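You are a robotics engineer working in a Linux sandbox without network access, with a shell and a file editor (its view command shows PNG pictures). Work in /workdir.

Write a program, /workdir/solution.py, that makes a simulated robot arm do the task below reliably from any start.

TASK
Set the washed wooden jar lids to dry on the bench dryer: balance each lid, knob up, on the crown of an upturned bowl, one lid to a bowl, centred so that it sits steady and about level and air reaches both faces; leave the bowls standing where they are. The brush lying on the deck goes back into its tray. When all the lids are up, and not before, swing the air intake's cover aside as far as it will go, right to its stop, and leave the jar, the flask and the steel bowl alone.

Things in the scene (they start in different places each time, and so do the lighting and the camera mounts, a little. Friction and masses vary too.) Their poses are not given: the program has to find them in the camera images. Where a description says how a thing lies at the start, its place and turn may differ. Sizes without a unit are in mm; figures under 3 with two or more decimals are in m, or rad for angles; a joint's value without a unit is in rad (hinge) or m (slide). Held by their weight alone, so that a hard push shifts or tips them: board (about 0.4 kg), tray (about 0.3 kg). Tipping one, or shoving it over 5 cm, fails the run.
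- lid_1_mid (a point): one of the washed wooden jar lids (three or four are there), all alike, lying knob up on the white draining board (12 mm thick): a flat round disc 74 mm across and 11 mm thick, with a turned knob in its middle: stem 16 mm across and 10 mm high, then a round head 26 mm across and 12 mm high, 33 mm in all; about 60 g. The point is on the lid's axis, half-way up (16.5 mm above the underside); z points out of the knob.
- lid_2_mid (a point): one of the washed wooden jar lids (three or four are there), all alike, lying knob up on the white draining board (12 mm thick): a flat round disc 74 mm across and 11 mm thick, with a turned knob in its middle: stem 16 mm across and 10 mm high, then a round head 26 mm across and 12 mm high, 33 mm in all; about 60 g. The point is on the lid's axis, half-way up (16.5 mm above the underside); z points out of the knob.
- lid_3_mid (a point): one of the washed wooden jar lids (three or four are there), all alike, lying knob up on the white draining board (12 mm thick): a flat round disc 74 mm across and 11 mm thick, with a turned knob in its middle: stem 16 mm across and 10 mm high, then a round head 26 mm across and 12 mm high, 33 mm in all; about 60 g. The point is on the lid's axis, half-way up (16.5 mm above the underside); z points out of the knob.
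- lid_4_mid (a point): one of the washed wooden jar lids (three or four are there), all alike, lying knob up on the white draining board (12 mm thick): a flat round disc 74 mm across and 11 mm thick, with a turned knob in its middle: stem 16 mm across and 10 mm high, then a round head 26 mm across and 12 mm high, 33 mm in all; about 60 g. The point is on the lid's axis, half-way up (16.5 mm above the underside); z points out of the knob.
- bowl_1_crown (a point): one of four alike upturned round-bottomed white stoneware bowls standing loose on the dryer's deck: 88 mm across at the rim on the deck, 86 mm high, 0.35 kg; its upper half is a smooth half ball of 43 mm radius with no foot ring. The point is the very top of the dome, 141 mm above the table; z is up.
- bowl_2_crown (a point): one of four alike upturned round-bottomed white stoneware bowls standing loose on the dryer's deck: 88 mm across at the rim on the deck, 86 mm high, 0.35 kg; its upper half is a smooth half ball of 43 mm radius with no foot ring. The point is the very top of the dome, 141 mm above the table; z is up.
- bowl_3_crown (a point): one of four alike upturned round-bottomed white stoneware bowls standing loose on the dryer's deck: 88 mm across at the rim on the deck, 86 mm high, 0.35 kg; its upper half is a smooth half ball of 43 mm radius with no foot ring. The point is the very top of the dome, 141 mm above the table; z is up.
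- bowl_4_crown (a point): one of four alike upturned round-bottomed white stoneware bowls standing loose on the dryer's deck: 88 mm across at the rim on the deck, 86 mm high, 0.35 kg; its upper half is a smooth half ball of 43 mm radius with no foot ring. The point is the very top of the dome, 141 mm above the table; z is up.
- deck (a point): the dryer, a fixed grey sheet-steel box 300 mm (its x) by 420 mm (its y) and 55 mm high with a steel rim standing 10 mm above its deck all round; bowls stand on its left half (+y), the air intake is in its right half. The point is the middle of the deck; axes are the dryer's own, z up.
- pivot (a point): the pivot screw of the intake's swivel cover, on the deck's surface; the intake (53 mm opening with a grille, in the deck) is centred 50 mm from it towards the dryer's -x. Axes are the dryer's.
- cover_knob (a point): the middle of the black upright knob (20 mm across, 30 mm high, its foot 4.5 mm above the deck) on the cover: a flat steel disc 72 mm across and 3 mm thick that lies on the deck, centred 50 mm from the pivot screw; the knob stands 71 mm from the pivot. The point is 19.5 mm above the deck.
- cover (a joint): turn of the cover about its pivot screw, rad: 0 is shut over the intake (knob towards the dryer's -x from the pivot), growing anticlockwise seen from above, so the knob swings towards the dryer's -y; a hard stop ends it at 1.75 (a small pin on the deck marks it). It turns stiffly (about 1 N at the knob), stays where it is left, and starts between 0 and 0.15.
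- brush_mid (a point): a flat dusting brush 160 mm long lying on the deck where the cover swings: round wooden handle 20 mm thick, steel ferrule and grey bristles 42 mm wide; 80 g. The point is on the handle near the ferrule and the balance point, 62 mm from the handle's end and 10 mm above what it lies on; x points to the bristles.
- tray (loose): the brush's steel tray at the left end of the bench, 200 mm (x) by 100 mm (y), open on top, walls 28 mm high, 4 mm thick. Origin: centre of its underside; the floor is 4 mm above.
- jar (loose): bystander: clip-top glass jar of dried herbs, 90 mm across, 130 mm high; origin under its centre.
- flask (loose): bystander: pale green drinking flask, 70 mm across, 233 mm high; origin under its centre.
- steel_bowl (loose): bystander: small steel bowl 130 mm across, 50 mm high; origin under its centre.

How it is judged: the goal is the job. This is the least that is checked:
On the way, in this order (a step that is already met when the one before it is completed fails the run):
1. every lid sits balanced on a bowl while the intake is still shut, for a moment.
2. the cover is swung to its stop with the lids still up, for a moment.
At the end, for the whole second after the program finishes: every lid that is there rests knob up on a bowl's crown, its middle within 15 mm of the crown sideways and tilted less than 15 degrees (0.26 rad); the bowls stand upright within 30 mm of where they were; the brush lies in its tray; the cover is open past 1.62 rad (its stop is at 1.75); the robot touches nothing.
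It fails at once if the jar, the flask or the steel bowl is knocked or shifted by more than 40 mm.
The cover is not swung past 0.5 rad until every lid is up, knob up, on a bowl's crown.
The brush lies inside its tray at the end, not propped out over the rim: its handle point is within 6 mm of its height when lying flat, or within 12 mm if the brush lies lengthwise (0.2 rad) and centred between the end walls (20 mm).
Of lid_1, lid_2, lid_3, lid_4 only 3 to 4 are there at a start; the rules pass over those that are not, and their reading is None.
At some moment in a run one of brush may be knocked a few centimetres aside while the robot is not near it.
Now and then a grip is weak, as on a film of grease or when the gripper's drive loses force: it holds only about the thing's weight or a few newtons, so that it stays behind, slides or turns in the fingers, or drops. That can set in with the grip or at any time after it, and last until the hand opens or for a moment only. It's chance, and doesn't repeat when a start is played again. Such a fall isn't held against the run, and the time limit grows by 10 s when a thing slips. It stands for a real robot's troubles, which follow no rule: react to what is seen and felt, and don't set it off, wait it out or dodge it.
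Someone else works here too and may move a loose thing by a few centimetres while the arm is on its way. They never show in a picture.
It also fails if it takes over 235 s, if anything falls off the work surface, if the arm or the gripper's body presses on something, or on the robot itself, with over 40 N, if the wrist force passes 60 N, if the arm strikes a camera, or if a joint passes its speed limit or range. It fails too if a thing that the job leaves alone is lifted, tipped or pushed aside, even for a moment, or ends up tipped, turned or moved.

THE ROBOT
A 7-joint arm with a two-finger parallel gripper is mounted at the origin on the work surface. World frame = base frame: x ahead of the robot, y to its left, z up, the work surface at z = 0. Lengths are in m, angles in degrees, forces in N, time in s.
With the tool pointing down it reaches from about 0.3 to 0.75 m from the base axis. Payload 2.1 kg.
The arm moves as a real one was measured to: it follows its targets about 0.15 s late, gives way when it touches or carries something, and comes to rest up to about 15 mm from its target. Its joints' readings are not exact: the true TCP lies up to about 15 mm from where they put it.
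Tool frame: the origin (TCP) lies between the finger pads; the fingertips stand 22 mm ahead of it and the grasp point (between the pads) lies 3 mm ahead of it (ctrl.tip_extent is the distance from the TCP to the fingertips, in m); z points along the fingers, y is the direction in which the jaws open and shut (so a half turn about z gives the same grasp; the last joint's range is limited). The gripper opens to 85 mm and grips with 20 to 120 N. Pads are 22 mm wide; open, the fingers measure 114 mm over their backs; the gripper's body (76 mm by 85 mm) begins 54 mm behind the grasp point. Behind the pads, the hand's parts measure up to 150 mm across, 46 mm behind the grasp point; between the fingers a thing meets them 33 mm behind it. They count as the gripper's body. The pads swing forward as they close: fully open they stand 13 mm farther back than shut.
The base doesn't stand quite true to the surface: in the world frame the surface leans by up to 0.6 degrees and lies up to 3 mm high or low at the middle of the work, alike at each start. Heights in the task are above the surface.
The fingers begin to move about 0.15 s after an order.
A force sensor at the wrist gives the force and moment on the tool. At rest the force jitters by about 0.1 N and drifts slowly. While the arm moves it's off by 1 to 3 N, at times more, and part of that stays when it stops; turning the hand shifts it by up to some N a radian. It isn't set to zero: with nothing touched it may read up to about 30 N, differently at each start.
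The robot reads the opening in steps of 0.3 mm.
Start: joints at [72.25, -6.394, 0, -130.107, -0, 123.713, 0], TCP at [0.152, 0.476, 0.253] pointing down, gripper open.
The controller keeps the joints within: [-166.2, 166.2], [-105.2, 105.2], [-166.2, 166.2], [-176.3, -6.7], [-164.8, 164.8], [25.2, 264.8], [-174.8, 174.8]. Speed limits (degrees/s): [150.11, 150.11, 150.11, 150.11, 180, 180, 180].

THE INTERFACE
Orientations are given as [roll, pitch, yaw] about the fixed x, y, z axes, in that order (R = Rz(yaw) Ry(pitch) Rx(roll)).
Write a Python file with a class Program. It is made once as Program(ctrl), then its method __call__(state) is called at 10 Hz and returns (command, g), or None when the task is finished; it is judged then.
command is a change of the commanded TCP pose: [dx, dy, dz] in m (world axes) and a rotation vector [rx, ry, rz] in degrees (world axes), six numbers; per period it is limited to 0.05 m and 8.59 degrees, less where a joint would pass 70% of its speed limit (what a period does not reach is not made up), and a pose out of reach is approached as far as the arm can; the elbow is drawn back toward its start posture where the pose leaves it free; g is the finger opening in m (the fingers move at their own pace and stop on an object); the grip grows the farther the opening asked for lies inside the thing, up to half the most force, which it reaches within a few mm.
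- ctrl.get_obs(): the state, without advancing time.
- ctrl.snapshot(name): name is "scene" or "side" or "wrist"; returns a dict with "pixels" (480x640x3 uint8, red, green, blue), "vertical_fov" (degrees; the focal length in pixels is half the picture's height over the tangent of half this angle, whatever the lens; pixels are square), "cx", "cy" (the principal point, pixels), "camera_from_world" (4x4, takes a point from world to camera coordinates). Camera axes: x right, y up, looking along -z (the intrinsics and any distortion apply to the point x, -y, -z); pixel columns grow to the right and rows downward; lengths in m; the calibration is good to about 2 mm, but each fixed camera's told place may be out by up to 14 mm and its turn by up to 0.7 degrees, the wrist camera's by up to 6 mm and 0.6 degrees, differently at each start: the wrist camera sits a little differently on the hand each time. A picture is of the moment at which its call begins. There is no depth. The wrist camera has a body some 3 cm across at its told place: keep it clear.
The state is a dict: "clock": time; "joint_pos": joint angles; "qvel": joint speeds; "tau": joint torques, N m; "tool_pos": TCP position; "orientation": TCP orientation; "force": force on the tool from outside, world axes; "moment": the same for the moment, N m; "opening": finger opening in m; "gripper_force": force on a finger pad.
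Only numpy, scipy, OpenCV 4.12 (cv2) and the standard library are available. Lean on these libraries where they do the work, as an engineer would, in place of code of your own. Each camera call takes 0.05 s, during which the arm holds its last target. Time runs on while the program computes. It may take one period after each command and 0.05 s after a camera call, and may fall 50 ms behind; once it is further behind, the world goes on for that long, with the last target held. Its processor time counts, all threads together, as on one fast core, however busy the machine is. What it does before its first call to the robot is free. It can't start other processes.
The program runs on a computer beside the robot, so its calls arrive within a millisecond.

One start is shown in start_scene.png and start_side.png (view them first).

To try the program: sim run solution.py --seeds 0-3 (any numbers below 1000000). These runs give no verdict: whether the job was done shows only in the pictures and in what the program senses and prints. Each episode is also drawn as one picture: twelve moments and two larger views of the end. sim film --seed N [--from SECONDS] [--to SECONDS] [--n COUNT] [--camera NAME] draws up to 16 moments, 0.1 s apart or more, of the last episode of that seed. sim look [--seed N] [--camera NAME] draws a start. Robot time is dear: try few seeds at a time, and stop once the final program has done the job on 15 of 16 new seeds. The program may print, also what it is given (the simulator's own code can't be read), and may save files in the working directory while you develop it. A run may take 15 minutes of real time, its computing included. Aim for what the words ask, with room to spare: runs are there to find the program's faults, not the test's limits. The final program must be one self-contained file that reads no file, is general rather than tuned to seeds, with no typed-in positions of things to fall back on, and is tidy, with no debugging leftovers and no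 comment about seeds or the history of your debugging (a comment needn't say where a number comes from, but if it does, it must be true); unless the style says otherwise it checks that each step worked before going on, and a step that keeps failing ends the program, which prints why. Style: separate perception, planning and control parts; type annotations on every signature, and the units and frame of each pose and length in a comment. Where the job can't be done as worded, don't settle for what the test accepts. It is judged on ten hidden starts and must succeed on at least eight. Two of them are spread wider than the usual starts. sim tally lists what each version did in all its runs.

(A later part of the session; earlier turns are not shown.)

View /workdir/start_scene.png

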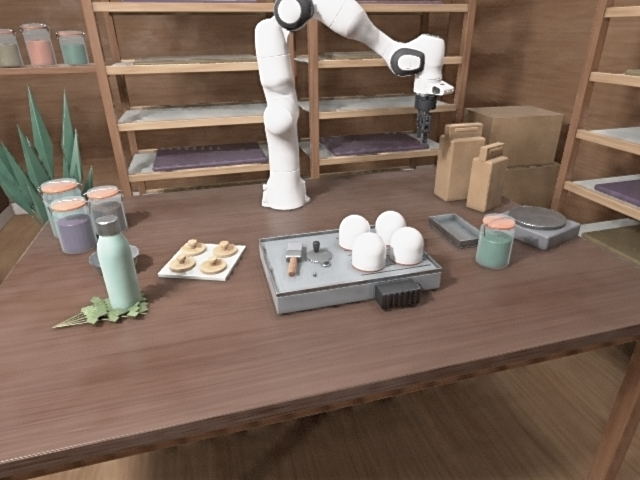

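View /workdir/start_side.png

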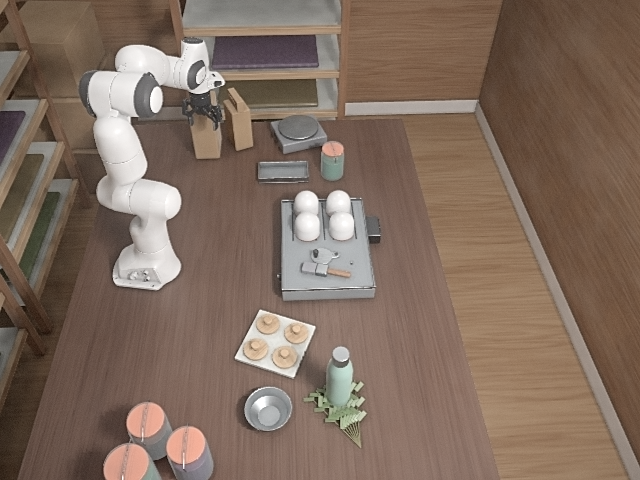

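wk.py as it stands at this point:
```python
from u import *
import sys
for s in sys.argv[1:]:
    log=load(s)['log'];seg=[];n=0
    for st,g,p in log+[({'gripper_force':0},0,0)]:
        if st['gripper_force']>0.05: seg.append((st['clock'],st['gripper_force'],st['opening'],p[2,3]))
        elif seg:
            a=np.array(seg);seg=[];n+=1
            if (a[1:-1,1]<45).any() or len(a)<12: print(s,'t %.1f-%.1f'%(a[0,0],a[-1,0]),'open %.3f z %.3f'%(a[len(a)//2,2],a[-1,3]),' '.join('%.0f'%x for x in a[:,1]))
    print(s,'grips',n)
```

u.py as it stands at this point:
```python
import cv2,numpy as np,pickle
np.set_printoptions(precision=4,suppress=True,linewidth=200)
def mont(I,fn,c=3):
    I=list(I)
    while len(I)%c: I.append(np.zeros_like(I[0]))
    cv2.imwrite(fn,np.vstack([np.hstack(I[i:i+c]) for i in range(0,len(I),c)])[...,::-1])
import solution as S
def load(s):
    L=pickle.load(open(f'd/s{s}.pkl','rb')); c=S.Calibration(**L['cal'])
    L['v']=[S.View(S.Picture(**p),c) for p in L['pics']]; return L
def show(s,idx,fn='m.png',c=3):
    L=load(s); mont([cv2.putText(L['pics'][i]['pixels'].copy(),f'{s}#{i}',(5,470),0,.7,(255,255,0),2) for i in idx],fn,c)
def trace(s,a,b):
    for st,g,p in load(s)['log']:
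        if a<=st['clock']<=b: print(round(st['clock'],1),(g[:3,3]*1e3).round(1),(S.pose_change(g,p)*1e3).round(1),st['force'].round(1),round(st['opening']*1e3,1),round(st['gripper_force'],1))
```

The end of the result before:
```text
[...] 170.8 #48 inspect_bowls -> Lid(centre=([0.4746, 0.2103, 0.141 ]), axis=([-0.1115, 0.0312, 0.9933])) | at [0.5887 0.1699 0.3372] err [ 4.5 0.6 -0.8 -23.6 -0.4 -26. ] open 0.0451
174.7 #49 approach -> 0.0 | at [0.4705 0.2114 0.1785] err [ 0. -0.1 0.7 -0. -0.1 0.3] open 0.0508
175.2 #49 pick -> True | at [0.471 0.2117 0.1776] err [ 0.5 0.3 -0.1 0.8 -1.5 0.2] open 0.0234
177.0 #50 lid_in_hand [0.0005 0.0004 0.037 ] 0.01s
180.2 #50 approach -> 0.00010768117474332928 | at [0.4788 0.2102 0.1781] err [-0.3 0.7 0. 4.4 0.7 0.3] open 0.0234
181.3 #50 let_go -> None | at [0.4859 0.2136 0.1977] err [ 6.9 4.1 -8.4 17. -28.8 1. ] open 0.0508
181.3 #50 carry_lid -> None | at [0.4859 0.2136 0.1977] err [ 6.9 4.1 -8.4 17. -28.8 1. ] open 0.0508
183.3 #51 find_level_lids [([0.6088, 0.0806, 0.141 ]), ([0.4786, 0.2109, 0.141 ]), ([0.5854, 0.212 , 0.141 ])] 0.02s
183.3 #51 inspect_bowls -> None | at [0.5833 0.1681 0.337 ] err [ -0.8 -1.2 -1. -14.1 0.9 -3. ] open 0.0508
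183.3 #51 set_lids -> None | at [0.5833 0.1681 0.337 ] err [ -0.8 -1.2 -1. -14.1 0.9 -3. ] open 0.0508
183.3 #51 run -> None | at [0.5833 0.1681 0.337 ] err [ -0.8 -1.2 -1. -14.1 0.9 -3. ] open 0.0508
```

```bash
cd /workdir; cp d/s8.pkl d/sF8.pkl; cp d/s7.pkl d/sF7.pkl; python3 wk.py 7 8 | cut -c1-300; grep "#1[12] " d/s8.txt | cut -c1-120; python3 -c "
from u import *
I=[]
for s,i in[(8,26),(8,36),(8,40),(8,50),(7,21),(7,36),(7,40),(5,17)]:
    v=load(s)['v'][i];g=S.transform(v.tool,S.UP*.037);c=v.project(g)-100
    z=cv2.resize(cv2.getRectSubPix(v.picture.pixels,(201,201),tuple(c+100)),None,fx=2.4,fy=2.4);P=S.lid_surface(S.Lid(g,-v.tool[:3,2]))
    for k,p in enumerate(v.project(np.vstack([P[:48],P[-24:]]))): cv2.circle(z,tuple(((p-c+.5)*2.4).astype(int)),2,[(255,0,0),(0,200,0),(0,0,255)][k//24],-1)
    I.append(z);print(s,i,S.lid_in_hand(v),v.tool[:3,2],S.fit_level_lid(v,g,.01).params-g)
mont(I,'m.png',4)
print(load(8)['job'],load(7)['job'])"; grep find_bowls d/s8.txt | tail -9
```

View /workdir/m.png

```text
7 t 57.3-64.2 open 0.025 z 0.178 59 59 59 59 59 59 59 59 59 59 59 59 59 59 59 59 59 59 59 59 25 20 20 20 20 20 20 20 20 20 20 20 20 20 20 20 20 20 20 20 20 20 20 20 20 20 20 20 20 20 20 20 20 20 20 20 20 20 20 20 20 20 20 20 20 20 20 20 20 20
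7 grips 8
8 t 21.9-22.1 open 0.045 z 0.087 0 0 0
8 t 59.4-68.0 open 0.025 z 0.092 59 59 59 59 24 24 24 24 24 24 24 24 24 24 24 24 24 24 24 24 24 24 24 23 23 23 23 23 23 23 23 23 23 23 23 23 23 23 23 23 23 23 23 23 23 23 23 23 23 23 23 23 23 23 23 23 23 23 23 23 23 23 23 23 23 23 23 23 23 23 23 23 23 23 23 23 23 23 23 23 23 23 23 24 24 24 24
8 t 80.8-88.3 open 0.025 z 0.171 59 59 59 59 59 59 59 59 59 59 59 59 59 59 59 59 59 59 59 59 59 59 59 59 59 59 59 59 59 59 59 59 59 59 9 8 8 8 8 8 8 8 8 8 8 8 8 8 8 8 8 8 8 8 8 8 8 8 8 8 8 8 8 8 8 8 8 8 8 8 8 8 11 7 7
8 t 114.9-122.6 open 0.025 z 0.175 59 59 31 13 13 13 13 13 13 13 13 13 13 13 13 13 13 13 13 13 13 13 13 13 13 13 13 13 13 13 13 13 13 13 13 13 13 13 13 13 13 13 13 13 13 13 13 13 13 13 13 13 13 13 13 13 13 13 13 13 13 13 13 13 13 13 13 13 13 13 13 13 13 13 13 13 13 13
8 grips 11
26.8 #11 find_steel_box [ 0.4315  0.4131 -0.0567] 0.12s
28.3 #12 find_steel_box [ 0.4409  0.4264 -0.0547] 0.11s
31.2 #12 approach -> -0.0004729769496538798 | at [0.4227 0.4283 0.0285] err [ 0.7  0.9  0.   1.  -0.2 -5.3] open 0.0166
32.3 #12 let_go -> None | at [0.4293 0.435  0.0489] err [  7.4   7.6  -7.6  23.6 -21.9   0.5] open 0.0451
32.3 #12 carry_brush -> None | at [0.4293 0.435  0.0489] err [  7.4   7.6  -7.6  23.6 -21.9   0.5] open 0.0451
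8 26 [ 0.0015 -0.0002  0.037 ] [ 0.0091  0.0214 -0.9997] [-0.     -0.0009  0.0075]
8 36 [-0.0019 -0.0008  0.037 ] [ 0.0069  0.0094 -0.9999] [-0.0031 -0.0004  0.0064]
8 40 [ 0.0021 -0.0007  0.037 ] [ 0.003   0.0078 -1.    ] [0.0017 0.0006 0.0024]
8 50 [0.0005 0.0004 0.037 ] [ 0.0244 -0.0059 -0.9997] [ 0.0002 -0.0005  0.0012]
7 21 [ 0.0007 -0.0017  0.037 ] [ 0.0065  0.015  -0.9999] [ 0.0009  0.0017 -0.0007]
7 36 [-0.0003 -0.0018  0.0371] [ 0.009   0.0228 -0.9997] [-0.0001  0.002  -0.0015]
7 40 [ 0.0008 -0.0012  0.037 ] [ 0.0036  0.0065 -1.    ] [ 0.0011  0.0014 -0.0017]
5 17 [-0.0015 -0.0011  0.0369] [ 0.0175  0.0071 -0.9998] [-0.0018  0.0007  0.0023]
{'deck': array([0.5459, 0.0554, 0.0507]), 'tray': array([ 0.4411,  0.4273, -0.0538]), 'cover': array([ 0.5846, -0.0026,  4.9381]), 'bowls': [array([0.5868, 0.2106, 0.098 ]), array([0.4795, 0.2092, 0.098 ]), array([0.6097, 0.0813, 0.098 ]), array([0.4855, 0.0882, 0.098 ])]} {'deck': array([ 0.563 ,  0.0519, -0.0595]), 'tray': array([ 0.4136,  0.4533, -0.0473]), 'cover': array([ 0.5942, -0.0099,  4.8313]), 'bowls': [array([0.6211, 0.2051, 0.098 ]), array([0.5226, 0.2133, 0.098 ]), array([0.5077, 0.1124, 0.098 ]), array([0.6377, 0.0788, 0.098 ])]}
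91.1 #27 find_bowls [([0.4796, 0.2095, 0.098 ]), ([0.4856, 0.0877, 0.098 ]), ([0.6099, 0.0812, 0.098 ])] 0.02s
102.8 #30 find_bowls [([0.4795, 0.2092, 0.098 ]), ([0.4854, 0.088 , 0.098 ]), ([0.6098, 0.0809, 0.098 ])] 0.02s
118.9 #36 find_bowls [([0.4795, 0.209 , 0.098 ]), ([0.4852, 0.0881, 0.098 ])] 0.03s
125.6 #37 find_bowls [([0.4856, 0.0883, 0.098 ]), ([0.6098, 0.0811, 0.098 ])] 0.02s
136.2 #40 find_bowls [([0.6097, 0.0813, 0.098 ])] 0.02s
142.7 #41 find_bowls [([0.4855, 0.0884, 0.098 ])] 0.02s
170.8 #48 find_bowls [([0.4855, 0.0884, 0.098 ])] 0.02s
177.0 #50 find_bowls [([0.4795, 0.2092, 0.098 ]), ([0.4853, 0.0882, 0.098 ])] 0.03s
183.3 #51 find_bowls [([0.4855, 0.0882, 0.098 ])] 0.02s
```

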